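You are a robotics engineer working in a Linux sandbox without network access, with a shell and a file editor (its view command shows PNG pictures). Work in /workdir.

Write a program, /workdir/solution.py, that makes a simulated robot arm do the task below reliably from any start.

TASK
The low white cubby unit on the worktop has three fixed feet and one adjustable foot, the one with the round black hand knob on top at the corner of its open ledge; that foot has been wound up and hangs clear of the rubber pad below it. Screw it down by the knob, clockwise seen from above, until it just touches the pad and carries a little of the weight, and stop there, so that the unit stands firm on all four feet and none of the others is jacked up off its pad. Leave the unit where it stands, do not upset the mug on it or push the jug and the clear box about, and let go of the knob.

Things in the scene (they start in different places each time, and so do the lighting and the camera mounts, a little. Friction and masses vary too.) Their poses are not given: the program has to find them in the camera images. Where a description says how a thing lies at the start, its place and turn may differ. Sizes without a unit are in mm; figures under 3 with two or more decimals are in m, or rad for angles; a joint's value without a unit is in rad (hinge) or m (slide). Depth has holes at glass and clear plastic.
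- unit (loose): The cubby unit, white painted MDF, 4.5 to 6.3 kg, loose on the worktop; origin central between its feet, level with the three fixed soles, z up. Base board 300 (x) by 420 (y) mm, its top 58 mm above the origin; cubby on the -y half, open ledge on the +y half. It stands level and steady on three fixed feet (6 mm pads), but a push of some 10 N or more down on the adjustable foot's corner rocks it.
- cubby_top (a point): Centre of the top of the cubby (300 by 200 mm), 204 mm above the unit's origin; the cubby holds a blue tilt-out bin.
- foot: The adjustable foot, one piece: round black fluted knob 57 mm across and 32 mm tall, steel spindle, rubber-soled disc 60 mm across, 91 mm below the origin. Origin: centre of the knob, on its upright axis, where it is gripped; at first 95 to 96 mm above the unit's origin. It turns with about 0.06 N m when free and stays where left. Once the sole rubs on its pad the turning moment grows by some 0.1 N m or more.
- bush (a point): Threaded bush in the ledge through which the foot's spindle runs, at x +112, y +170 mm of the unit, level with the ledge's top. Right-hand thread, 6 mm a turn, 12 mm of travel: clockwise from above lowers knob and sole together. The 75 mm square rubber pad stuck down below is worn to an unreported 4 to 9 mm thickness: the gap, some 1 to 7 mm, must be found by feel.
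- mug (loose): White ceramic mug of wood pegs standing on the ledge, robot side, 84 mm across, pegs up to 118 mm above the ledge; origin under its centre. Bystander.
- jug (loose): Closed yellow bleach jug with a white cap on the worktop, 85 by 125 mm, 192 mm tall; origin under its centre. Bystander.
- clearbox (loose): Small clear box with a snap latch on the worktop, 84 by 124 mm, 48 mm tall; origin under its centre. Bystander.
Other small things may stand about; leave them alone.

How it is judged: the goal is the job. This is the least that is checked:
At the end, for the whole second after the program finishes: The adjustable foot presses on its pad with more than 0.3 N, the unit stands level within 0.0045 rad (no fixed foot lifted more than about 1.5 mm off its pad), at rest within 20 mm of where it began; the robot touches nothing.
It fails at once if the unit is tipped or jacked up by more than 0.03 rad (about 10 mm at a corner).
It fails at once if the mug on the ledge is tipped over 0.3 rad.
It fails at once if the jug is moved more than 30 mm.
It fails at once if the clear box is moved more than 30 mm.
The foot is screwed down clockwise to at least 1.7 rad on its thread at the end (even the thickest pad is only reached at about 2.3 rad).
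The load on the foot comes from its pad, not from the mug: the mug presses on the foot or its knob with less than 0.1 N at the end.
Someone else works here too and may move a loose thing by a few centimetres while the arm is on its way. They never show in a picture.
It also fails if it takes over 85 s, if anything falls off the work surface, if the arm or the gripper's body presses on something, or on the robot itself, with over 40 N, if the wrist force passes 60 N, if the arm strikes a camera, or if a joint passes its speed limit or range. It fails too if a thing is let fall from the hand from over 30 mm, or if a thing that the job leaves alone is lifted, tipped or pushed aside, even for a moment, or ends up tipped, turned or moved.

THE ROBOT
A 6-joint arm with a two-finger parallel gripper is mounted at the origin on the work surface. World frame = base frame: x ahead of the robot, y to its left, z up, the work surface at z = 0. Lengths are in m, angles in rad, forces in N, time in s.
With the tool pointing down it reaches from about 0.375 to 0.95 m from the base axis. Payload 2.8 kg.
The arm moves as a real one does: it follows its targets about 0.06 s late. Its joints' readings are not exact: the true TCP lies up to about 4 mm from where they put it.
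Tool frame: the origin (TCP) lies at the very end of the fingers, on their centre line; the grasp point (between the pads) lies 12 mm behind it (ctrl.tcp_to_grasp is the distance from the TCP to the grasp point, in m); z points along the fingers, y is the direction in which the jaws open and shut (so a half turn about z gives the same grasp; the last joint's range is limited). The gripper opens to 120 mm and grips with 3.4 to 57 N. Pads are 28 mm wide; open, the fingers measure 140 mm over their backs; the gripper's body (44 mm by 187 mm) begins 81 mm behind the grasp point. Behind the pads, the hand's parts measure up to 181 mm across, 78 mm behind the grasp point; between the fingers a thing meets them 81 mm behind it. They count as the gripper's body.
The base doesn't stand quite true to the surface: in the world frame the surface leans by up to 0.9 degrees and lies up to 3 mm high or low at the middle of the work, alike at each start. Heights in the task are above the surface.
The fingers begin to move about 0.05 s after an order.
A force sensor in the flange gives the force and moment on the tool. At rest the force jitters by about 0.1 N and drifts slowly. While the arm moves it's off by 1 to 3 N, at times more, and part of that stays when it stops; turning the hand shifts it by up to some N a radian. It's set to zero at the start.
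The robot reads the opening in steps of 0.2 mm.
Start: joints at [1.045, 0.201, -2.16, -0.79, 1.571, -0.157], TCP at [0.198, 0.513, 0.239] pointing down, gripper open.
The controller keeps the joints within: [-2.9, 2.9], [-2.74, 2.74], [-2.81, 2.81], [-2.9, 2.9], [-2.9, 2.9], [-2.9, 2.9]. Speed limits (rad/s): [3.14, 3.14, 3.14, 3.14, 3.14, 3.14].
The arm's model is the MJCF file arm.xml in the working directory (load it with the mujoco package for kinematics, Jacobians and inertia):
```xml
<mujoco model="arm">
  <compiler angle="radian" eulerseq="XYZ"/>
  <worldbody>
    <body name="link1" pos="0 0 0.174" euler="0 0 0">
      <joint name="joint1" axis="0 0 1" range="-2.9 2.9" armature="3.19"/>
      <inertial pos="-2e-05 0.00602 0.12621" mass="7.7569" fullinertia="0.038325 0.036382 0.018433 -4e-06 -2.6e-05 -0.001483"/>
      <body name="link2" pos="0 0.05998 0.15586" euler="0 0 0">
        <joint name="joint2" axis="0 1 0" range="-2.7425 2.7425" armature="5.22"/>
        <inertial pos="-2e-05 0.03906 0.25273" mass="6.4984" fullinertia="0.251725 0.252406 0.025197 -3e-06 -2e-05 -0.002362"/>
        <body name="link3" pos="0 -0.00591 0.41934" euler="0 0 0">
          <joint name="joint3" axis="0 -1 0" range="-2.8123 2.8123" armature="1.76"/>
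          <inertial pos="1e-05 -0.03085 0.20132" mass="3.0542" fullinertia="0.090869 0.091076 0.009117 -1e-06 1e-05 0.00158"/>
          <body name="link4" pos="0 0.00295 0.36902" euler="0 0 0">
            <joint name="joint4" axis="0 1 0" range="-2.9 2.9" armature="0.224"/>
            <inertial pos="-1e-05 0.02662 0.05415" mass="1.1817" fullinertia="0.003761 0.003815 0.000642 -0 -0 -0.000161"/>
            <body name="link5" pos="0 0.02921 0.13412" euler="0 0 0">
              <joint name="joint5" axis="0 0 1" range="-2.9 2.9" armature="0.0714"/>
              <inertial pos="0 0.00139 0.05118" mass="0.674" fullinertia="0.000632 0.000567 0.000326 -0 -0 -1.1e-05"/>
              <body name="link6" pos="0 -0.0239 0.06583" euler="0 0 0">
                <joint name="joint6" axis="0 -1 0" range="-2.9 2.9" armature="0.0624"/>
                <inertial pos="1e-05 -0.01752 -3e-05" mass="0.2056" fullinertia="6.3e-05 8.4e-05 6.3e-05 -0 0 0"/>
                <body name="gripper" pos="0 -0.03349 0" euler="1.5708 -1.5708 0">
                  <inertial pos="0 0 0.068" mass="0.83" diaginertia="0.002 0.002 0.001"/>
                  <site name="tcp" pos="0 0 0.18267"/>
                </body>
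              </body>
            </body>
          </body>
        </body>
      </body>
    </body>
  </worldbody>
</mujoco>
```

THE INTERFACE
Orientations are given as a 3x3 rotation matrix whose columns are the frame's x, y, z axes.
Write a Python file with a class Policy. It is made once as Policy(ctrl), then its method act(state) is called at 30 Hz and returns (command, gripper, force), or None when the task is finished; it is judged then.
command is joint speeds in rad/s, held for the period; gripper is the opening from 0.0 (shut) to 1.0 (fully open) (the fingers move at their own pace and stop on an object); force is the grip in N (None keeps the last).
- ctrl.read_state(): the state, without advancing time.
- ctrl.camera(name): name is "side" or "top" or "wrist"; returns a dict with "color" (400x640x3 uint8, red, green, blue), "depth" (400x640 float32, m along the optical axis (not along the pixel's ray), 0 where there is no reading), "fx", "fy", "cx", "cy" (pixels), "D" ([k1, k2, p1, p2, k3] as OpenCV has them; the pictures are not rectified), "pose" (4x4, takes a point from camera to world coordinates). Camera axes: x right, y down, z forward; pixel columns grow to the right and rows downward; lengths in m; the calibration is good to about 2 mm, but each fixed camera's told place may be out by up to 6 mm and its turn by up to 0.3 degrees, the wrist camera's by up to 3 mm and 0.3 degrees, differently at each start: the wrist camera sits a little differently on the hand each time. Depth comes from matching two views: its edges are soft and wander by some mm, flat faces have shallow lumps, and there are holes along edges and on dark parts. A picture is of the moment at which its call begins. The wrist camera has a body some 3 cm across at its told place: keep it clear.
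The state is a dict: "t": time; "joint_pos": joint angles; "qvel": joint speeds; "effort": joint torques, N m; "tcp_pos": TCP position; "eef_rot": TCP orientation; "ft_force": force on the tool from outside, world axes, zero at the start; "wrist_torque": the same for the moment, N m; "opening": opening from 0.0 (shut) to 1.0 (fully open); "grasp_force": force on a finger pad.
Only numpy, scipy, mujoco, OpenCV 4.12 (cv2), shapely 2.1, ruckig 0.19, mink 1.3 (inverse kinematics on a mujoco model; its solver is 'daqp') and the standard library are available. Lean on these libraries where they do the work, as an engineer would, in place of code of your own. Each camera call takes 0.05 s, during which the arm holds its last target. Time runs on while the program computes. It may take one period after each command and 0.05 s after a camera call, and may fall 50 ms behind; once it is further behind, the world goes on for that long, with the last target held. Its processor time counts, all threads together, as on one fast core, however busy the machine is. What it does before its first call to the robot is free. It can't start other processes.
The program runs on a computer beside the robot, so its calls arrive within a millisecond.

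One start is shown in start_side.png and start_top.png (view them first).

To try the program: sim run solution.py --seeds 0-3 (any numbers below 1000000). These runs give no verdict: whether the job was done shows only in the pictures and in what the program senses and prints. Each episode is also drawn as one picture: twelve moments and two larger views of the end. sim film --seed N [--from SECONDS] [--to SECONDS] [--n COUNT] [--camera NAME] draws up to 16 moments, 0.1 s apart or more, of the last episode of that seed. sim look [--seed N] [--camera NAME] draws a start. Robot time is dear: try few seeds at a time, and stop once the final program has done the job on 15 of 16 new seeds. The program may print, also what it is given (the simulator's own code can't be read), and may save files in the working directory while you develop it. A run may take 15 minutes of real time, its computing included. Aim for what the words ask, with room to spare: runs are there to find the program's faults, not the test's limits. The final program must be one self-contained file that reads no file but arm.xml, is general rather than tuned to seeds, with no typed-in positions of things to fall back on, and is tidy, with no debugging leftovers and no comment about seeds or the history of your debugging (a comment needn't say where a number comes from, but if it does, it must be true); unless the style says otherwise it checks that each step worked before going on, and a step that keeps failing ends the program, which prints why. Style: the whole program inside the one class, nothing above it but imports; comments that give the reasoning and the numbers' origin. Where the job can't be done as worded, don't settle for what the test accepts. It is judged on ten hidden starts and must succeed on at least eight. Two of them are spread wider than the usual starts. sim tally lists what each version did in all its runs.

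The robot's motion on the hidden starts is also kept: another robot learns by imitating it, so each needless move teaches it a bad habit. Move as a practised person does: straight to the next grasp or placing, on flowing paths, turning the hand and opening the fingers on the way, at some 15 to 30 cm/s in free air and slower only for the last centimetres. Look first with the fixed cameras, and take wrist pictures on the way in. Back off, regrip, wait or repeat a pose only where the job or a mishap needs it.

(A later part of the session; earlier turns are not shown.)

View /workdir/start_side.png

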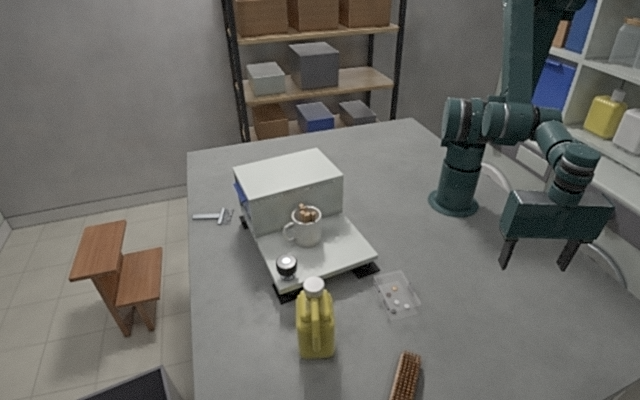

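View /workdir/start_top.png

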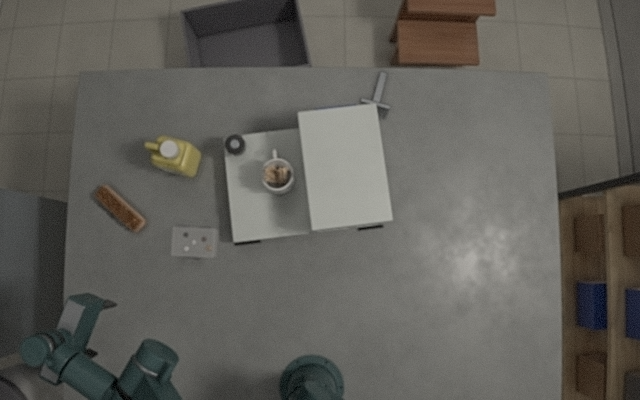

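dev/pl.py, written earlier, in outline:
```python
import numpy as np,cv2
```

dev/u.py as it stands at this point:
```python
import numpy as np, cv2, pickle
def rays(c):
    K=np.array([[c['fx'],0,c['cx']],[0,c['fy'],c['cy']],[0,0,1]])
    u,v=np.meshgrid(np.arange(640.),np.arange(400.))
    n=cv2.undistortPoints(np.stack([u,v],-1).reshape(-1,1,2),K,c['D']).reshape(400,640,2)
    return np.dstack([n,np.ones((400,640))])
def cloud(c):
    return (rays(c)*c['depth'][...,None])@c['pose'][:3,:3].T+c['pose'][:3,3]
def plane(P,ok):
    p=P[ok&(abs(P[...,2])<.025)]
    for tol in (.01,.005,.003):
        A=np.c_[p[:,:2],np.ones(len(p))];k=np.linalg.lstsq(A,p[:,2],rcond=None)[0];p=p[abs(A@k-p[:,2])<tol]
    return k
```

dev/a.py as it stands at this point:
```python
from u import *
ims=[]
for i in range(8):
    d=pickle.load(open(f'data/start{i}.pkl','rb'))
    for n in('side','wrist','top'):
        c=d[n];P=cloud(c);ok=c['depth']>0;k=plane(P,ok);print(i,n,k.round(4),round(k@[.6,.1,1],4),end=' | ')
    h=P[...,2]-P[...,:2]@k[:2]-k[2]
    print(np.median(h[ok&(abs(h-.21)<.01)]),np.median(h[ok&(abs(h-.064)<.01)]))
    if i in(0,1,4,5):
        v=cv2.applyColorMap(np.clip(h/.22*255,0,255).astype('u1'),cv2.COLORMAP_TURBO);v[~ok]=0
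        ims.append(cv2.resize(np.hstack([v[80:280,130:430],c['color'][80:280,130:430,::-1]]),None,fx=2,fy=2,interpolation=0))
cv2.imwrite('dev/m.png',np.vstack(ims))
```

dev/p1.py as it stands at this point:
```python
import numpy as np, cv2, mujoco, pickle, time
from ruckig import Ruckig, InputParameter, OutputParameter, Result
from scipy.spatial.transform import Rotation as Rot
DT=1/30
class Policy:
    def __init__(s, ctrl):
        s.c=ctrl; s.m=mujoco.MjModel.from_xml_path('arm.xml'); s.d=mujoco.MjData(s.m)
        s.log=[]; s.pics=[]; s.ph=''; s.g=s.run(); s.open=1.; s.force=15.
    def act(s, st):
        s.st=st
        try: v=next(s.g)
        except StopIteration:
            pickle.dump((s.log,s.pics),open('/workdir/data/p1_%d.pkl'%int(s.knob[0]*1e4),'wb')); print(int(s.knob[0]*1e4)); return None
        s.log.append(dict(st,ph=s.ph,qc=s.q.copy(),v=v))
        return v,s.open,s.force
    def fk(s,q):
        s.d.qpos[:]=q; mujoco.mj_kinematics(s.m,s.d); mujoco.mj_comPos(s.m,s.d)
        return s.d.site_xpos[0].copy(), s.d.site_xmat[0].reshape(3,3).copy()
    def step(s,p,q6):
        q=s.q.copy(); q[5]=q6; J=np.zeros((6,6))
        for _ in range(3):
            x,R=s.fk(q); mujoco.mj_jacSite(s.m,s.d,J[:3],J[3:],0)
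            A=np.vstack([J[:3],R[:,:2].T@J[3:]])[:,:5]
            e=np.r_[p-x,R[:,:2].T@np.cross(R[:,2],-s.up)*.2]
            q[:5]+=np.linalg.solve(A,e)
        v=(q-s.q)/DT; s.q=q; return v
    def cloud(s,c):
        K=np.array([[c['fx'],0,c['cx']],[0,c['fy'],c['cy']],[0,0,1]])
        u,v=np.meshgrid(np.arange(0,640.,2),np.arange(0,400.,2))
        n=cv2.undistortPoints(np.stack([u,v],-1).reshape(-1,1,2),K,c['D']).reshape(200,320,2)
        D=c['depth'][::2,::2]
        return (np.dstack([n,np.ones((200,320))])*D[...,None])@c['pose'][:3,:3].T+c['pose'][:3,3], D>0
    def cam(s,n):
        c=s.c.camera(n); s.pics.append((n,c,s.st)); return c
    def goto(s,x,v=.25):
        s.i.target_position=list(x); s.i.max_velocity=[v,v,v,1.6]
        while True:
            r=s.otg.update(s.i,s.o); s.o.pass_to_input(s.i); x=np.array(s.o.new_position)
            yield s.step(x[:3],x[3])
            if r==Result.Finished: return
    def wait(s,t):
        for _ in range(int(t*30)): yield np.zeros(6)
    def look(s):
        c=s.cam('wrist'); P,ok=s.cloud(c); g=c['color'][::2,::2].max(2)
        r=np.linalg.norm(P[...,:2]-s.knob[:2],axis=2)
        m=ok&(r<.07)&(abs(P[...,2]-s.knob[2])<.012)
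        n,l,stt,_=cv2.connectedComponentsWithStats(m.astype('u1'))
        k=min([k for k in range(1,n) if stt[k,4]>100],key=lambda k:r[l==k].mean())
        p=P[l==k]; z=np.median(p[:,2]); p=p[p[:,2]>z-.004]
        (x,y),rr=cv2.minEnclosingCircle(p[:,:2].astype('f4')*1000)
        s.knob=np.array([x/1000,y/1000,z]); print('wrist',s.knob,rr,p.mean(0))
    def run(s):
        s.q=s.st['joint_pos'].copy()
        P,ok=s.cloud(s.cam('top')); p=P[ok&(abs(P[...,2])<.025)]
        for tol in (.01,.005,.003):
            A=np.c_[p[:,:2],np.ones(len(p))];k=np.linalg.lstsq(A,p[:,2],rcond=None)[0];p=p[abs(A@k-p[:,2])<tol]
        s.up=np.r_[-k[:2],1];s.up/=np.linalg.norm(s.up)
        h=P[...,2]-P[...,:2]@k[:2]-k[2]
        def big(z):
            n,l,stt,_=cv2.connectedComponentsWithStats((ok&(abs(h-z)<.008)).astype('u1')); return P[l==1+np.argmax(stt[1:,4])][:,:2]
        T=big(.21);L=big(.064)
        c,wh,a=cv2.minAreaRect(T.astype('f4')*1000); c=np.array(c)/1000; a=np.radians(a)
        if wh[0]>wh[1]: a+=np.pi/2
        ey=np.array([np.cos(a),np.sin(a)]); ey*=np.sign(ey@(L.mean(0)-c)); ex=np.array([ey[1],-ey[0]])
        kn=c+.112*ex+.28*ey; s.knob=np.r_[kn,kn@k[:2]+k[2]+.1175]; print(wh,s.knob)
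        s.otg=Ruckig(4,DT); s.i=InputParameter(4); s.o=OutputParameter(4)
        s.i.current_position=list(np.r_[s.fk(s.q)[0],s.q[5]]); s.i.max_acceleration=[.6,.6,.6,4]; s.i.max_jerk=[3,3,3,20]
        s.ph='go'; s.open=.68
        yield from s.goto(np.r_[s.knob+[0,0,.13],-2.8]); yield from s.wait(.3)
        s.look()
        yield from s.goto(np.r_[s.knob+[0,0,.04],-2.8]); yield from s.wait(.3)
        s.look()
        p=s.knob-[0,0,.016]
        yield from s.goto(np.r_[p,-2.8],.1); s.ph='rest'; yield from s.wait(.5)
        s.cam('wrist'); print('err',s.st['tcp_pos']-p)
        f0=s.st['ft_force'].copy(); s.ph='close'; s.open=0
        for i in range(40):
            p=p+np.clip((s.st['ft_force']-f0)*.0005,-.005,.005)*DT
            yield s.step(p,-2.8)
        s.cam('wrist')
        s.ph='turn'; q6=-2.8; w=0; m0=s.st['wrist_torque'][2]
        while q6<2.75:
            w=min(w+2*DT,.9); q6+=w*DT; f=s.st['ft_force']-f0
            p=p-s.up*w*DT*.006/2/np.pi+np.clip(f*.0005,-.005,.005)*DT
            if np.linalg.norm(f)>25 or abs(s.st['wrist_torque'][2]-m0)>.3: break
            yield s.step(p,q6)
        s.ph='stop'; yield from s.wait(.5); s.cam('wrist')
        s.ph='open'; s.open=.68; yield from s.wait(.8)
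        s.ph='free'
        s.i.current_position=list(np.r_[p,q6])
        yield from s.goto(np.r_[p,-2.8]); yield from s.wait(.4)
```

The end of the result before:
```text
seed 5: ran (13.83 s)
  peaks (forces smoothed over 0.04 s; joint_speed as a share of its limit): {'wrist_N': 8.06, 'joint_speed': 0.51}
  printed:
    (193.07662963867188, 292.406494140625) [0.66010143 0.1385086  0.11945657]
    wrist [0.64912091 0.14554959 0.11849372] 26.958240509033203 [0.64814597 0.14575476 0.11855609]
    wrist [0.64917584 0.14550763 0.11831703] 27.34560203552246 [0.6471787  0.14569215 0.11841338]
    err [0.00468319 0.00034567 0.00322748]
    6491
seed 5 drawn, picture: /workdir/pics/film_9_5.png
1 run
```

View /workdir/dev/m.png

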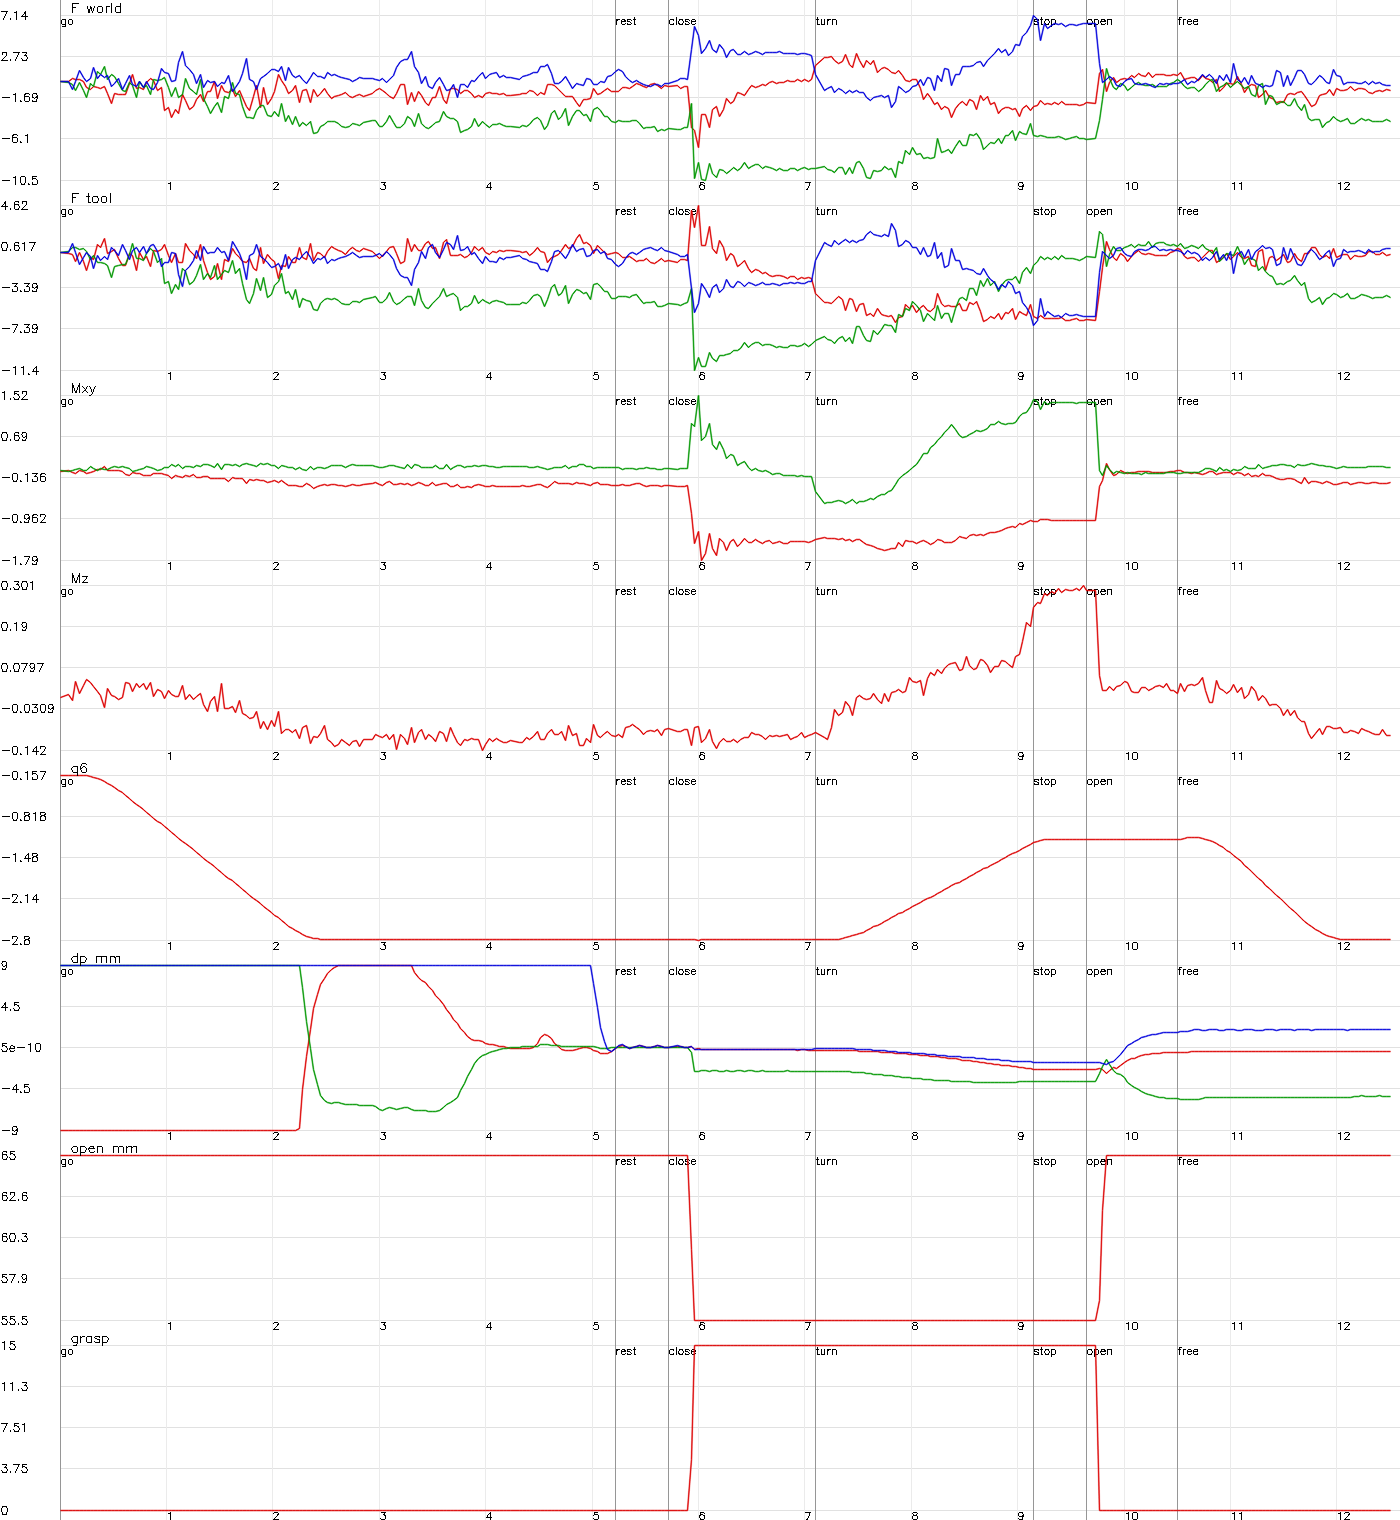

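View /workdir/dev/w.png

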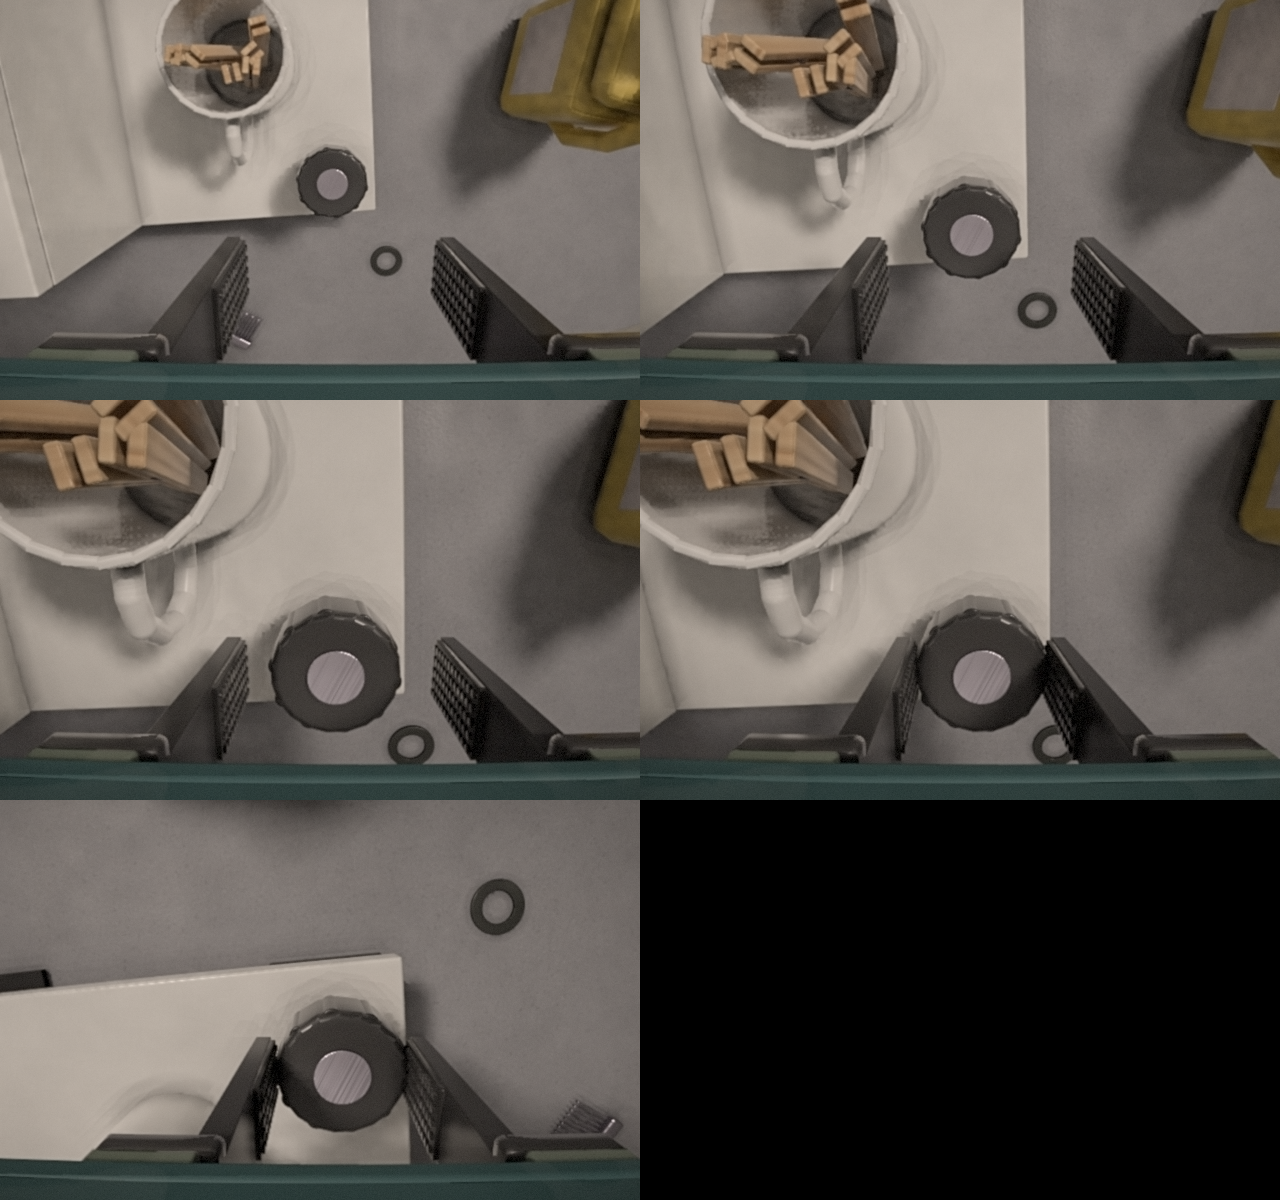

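```bash
cd /workdir; cat > dev/b.py <<'E'
from pl import *
import pickle,mujoco,sys
log,pics=pickle.load(open(sys.argv[1],'rb'))
g=lambda k:np.array([l[k] for l in log]);t=g('t')
marks=[(l['t'],l['ph']) for a,l in zip([{'ph':0}]+log,log) if a['ph']!=l['ph']]
m=mujoco.MjModel.from_xml_path('arm.xml');d=mujoco.MjData(m)
def fk(q):
    d.qpos[:]=q;mujoco.mj_forward(m,d);return np.r_[d.site_xpos[0],d.qfrc_bias]
qc=g('qc');q=g('joint_pos');A=np.array([fk(x) for x in qc]);B=np.array([fk(x) for x in q])
print(np.unique(np.diff(t).round(3),return_counts=True), abs(B[:,:3]-g('tcp_pos')).max())
e=(qc-g('v')*(1/30+.045)-q)*1e3
ef=g('effort')-B[:,3:]
plot([('qc-q mrad 123',np.clip(e[:,:3],-15,15)),('456',np.clip(e[:,3:],-30,30)),('eff123',np.clip(ef[:,:3],-15,15)),('eff45',ef[:,3:5]),('eff6',ef[:,5]),('pc-p',np.clip((A-B)[:,:3]*1e3,-10,10)),('qvel',np.clip(g('qvel')[:,:5],-.03,.03)),('F',g('ft_force'))],t,'dev/m.png',marks=marks)
E
python dev/b.py data/p1_6491.pkl
```

View /workdir/dev/m.png

```text
(array([0.033, 0.083]), array([360,   6])) 6.709824650341645e-07
```

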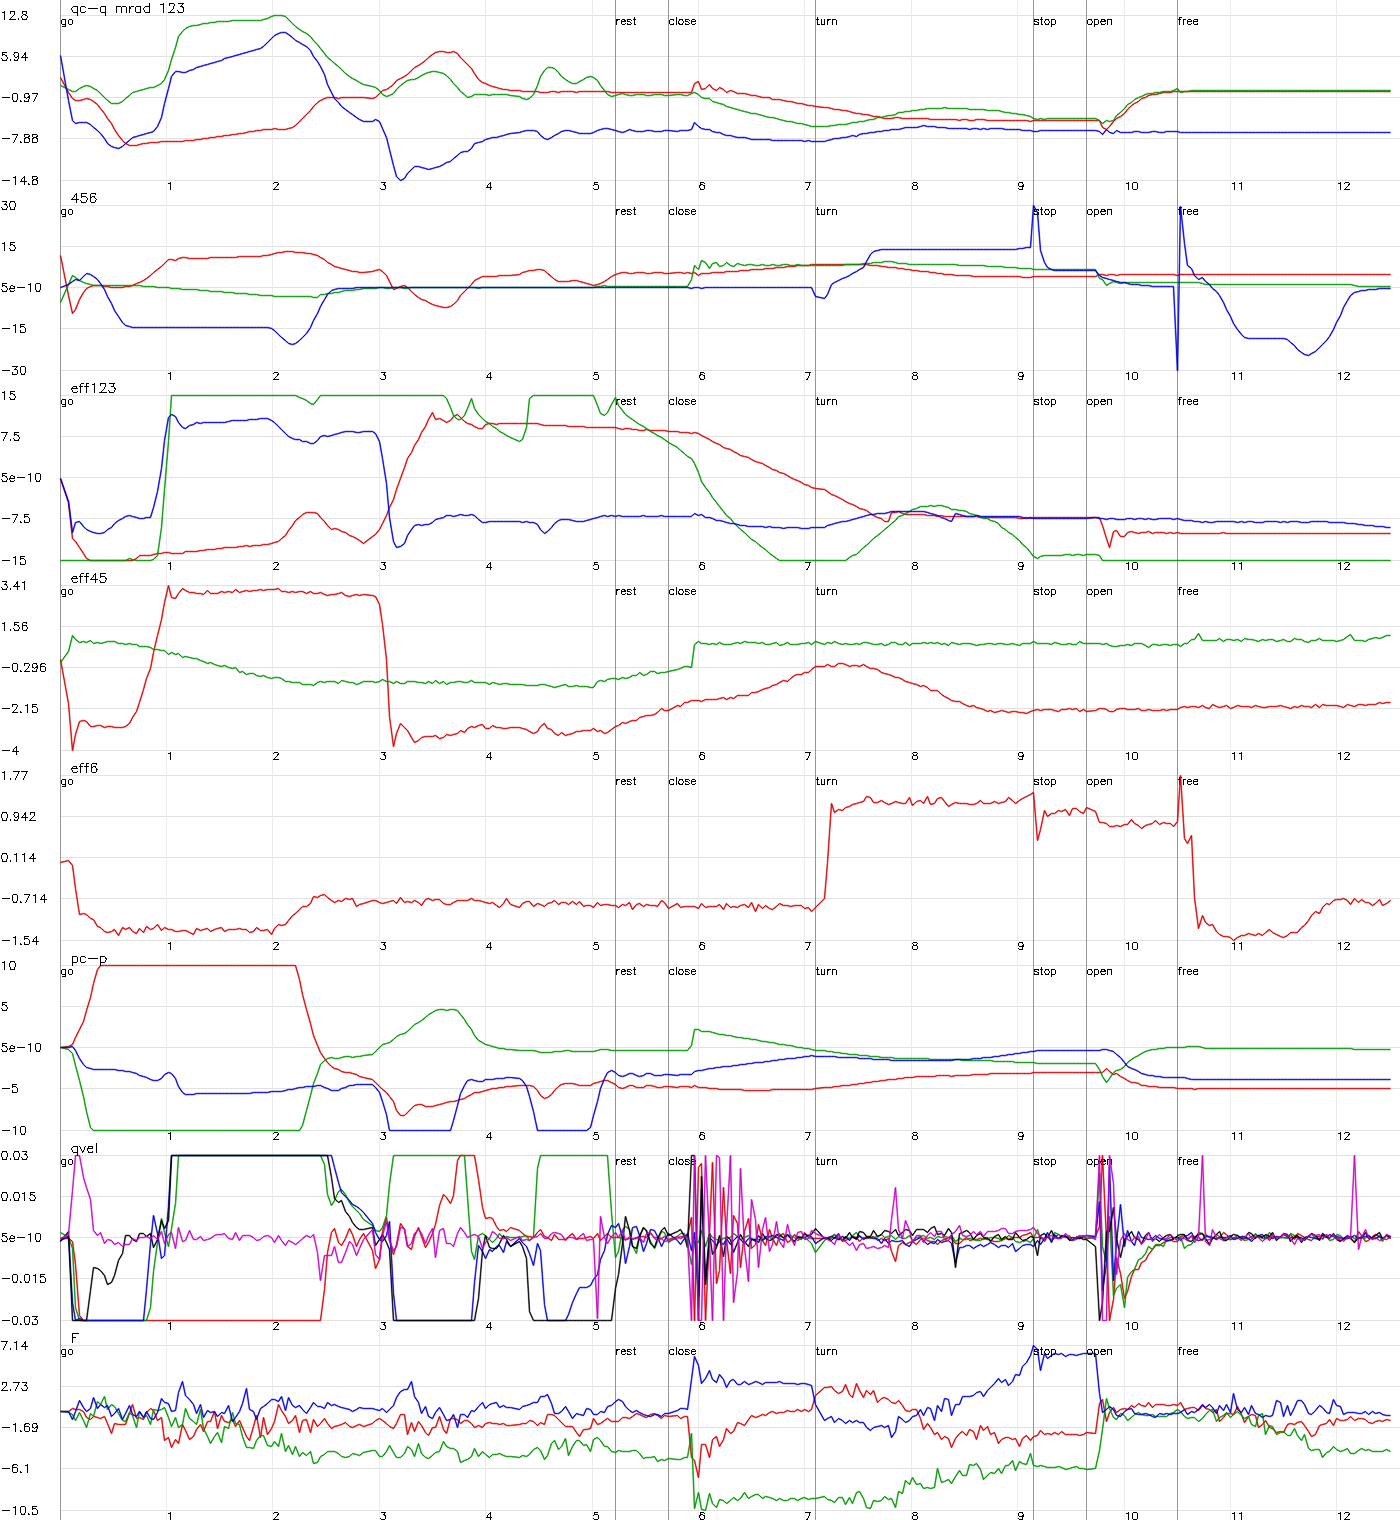

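```bash
cd /workdir; cat > dev/c.py <<'E'
from u import *
L=[(lambda d:(d['wrist'],d['st']))(pickle.load(open(f'data/start{i}.pkl','rb'))) for i in range(8)]
log,pics=pickle.load(open('data/p1_6491.pkl','rb'))
L+=[(c,s) for n,c,s in pics if n=='wrist'][:4]
ims=[]
for c,s in L:
    R=s['eef_rot'];T=c['pose'];Rc=R.T@T[:3,:3];pc=R.T@(T[:3,3]-s['tcp_pos'])
    print(pc.round(4),Rc[:,2].round(4),s['opening'])
    K=np.array([[c['fx'],0,c['cx']],[0,c['fy'],c['cy']],[0,0,1]])
    row=[]
    for sg in(-1,1):
        x,y=np.meshgrid(np.arange(25,-5,-.125),sg*(s['opening']*60+np.arange(-10,20,.125)),indexing='ij')
        p=np.stack([x,y,0*x],-1).reshape(-1,3)/1000
        uv=cv2.projectPoints((p-pc)@Rc,np.zeros(3),np.zeros(3),K,c['D'])[0].reshape(*x.shape,2).astype('f4')
        im=cv2.remap(c['color'][...,::-1],uv,None,cv2.INTER_LINEAR); im=cv2.convertScaleAbs(im,alpha=1.6)
        im[88,::4]=(0,0,255);im[::4,80]=(0,0,255);row.append(im)
    ims.append(np.hstack(row))
cv2.imwrite('dev/w.png',np.vstack([np.hstack(ims[i:i+3]) for i in range(0,12,3)]))
E
python dev/c.py
python - <<'E'
s=open('dev/p1.py').read()
s=s.replace("s.q=s.st['joint_pos'].copy()\n        P,ok=s.cloud(s.cam('top')); ","s.cam('wrist');P,ok=s.cloud(s.cam('top')); yield np.zeros(6)\n        s.q=s.st['joint_pos'].copy(); ").replace("s.log=[];","s.log=[]; s.q=np.zeros(6);")
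s=s.replace("*.0005,-.005,.005","*.0012,-.008,.008").replace("range(40)","range(20)")
s=s.replace("if np.linalg.norm(f)>25 or abs(s.st['wrist_torque'][2]-m0)>.3: break",
"""H.append(s.st['wrist_torque'][2])
            if hit is None and len(H)>25 and np.mean(H[-2:])-np.mean(H[-14:-8])>.1: hit=q6; print('hit',q6)
            if np.linalg.norm(f)>25 or hit is not None and q6>hit+.8: break""").replace("q6=-2.8; w=0;","q6=-2.8; w=0; H=[]; hit=None;").replace("2*DT,.9","2*DT,.7")
s=s.replace("""        s.ph='open'""","""        s.ph='back'
        for i in range(70):
            w=-.7; q6+=w*DT; f=s.st['ft_force']-f0
            p=p-s.up*w*DT*.006/2/np.pi+np.clip(f*.0012,-.008,.008)*DT
            yield s.step(p,q6)
        s.ph='open'""")
s=s.replace("yield from s.goto(np.r_[p,-2.8]); yield from s.wait(.4)","yield from s.goto(np.r_[p+[0,0,.12],q6]);yield from s.goto(np.r_[p+[0,0,.12],2.8]);yield from s.goto(np.r_[p+[0,0,.12],-2.8])")
open('dev/p2.py','w').write(s.replace('p1_','p2_'))
E
sim run dev/p2.py --seeds 1-2; ls data
```

View /workdir/dev/w.png

```text
[ 0.0698 -0.0079 -0.1626] [-0.2473  0.      0.9689] 0.9996835443037975
[ 0.0698 -0.0079 -0.1626] [-0.2473  0.      0.9689] 0.9996835443037975
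[ 0.0698 -0.0079 -0.1626] [-0.2473  0.      0.9689] 0.9996835443037975
[ 0.0698 -0.0079 -0.1626] [-0.2473  0.      0.9689] 0.9996835443037975
[ 0.0698 -0.0079 -0.1626] [-0.2473  0.      0.9689] 0.9996835443037975
[ 0.0698 -0.0079 -0.1626] [-0.2473  0.      0.9689] 0.9996835443037975
[ 0.0698 -0.0079 -0.1626] [-0.2473  0.      0.9689] 0.9996835443037975
[ 0.0698 -0.0079 -0.1626] [-0.2473  0.      0.9689] 0.9996835443037975
[ 0.0697 -0.0079 -0.1624] [-0.2477 -0.      0.9688] 0.6799467021985343
[ 0.0697 -0.0079 -0.1624] [-0.2477 -0.      0.9688] 0.6799467021985343
[ 0.0697 -0.0079 -0.1624] [-0.2477 -0.      0.9688] 0.6799467021985343
[ 0.0697 -0.0079 -0.1624] [-0.2477 -0.      0.9688] 0.4627415056628914
seed 1: ran (26.35 s)
  peaks (forces smoothed over 0.04 s; joint_speed as a share of its limit): {'wrist_N': 16.62, 'joint_speed': 0.51}
  printed:
    (291.7624206542969, 191.58380126953125) [0.6076071  0.23819101 0.1226531 ]
    wrist [0.61218219 0.23305006 0.12019584] 26.65656852722168 [0.61123095 0.23256268 0.12027263]
    wrist [0.61326007 0.23173296 0.12012759] 27.688106536865234 [0.61157209 0.23232339 0.12019816]
    err [0.00449205 0.00096494 0.00309009]
    6132
seed 2: ran (25.42 s)
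  peaks (forces smoothed over 0.04 s; joint_speed as a share of its limit): {'wrist_N': 12.37, 'joint_speed': 0.51}
  printed:
    (294.75628662109375, 199.3276824951172) [0.6533422  0.0646881  0.11699348]
    wrist [0.64301074 0.06782353 0.11821681] 27.022775650024414 [0.64176213 0.068531   0.11834268]
    wrist [0.64368811 0.06785016 0.11839815] 28.01318359375 [0.64113896 0.06832695 0.11850339]
    err [ 0.00459449 -0.00027883  0.00306645]
    hit 0.6122222222222282
    6436
seed 1 drawn, picture: /workdir/pics/film_11_1.png
seed 2 drawn, picture: /workdir/pics/film_11_2.png
2 run
p1_6491.pkl
p2_6132.pkl
p2_6436.pkl
start0.pkl
start1.pkl
start2.pkl
start3.pkl
start4.pkl
start5.pkl
start6.pkl
start7.pkl
```

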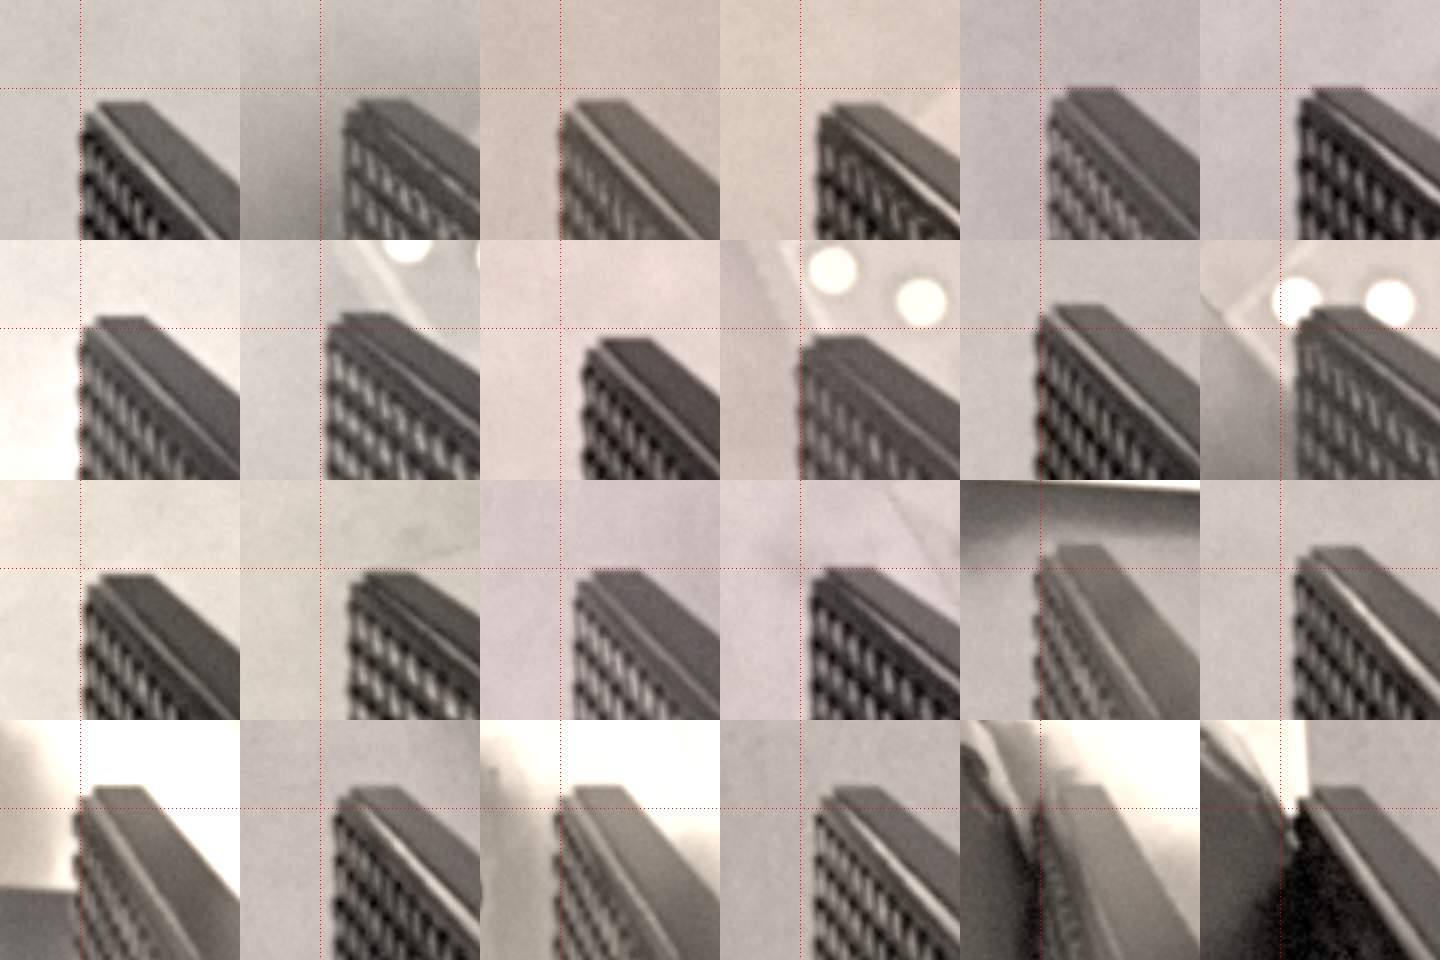

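```bash
cd /workdir; python dev/pl.py data/p2_6132.pkl; cp dev/m.png dev/m1.png; python dev/pl.py data/p2_6436.pkl
```

View /workdir/dev/m1.png

View /workdir/dev/m.png

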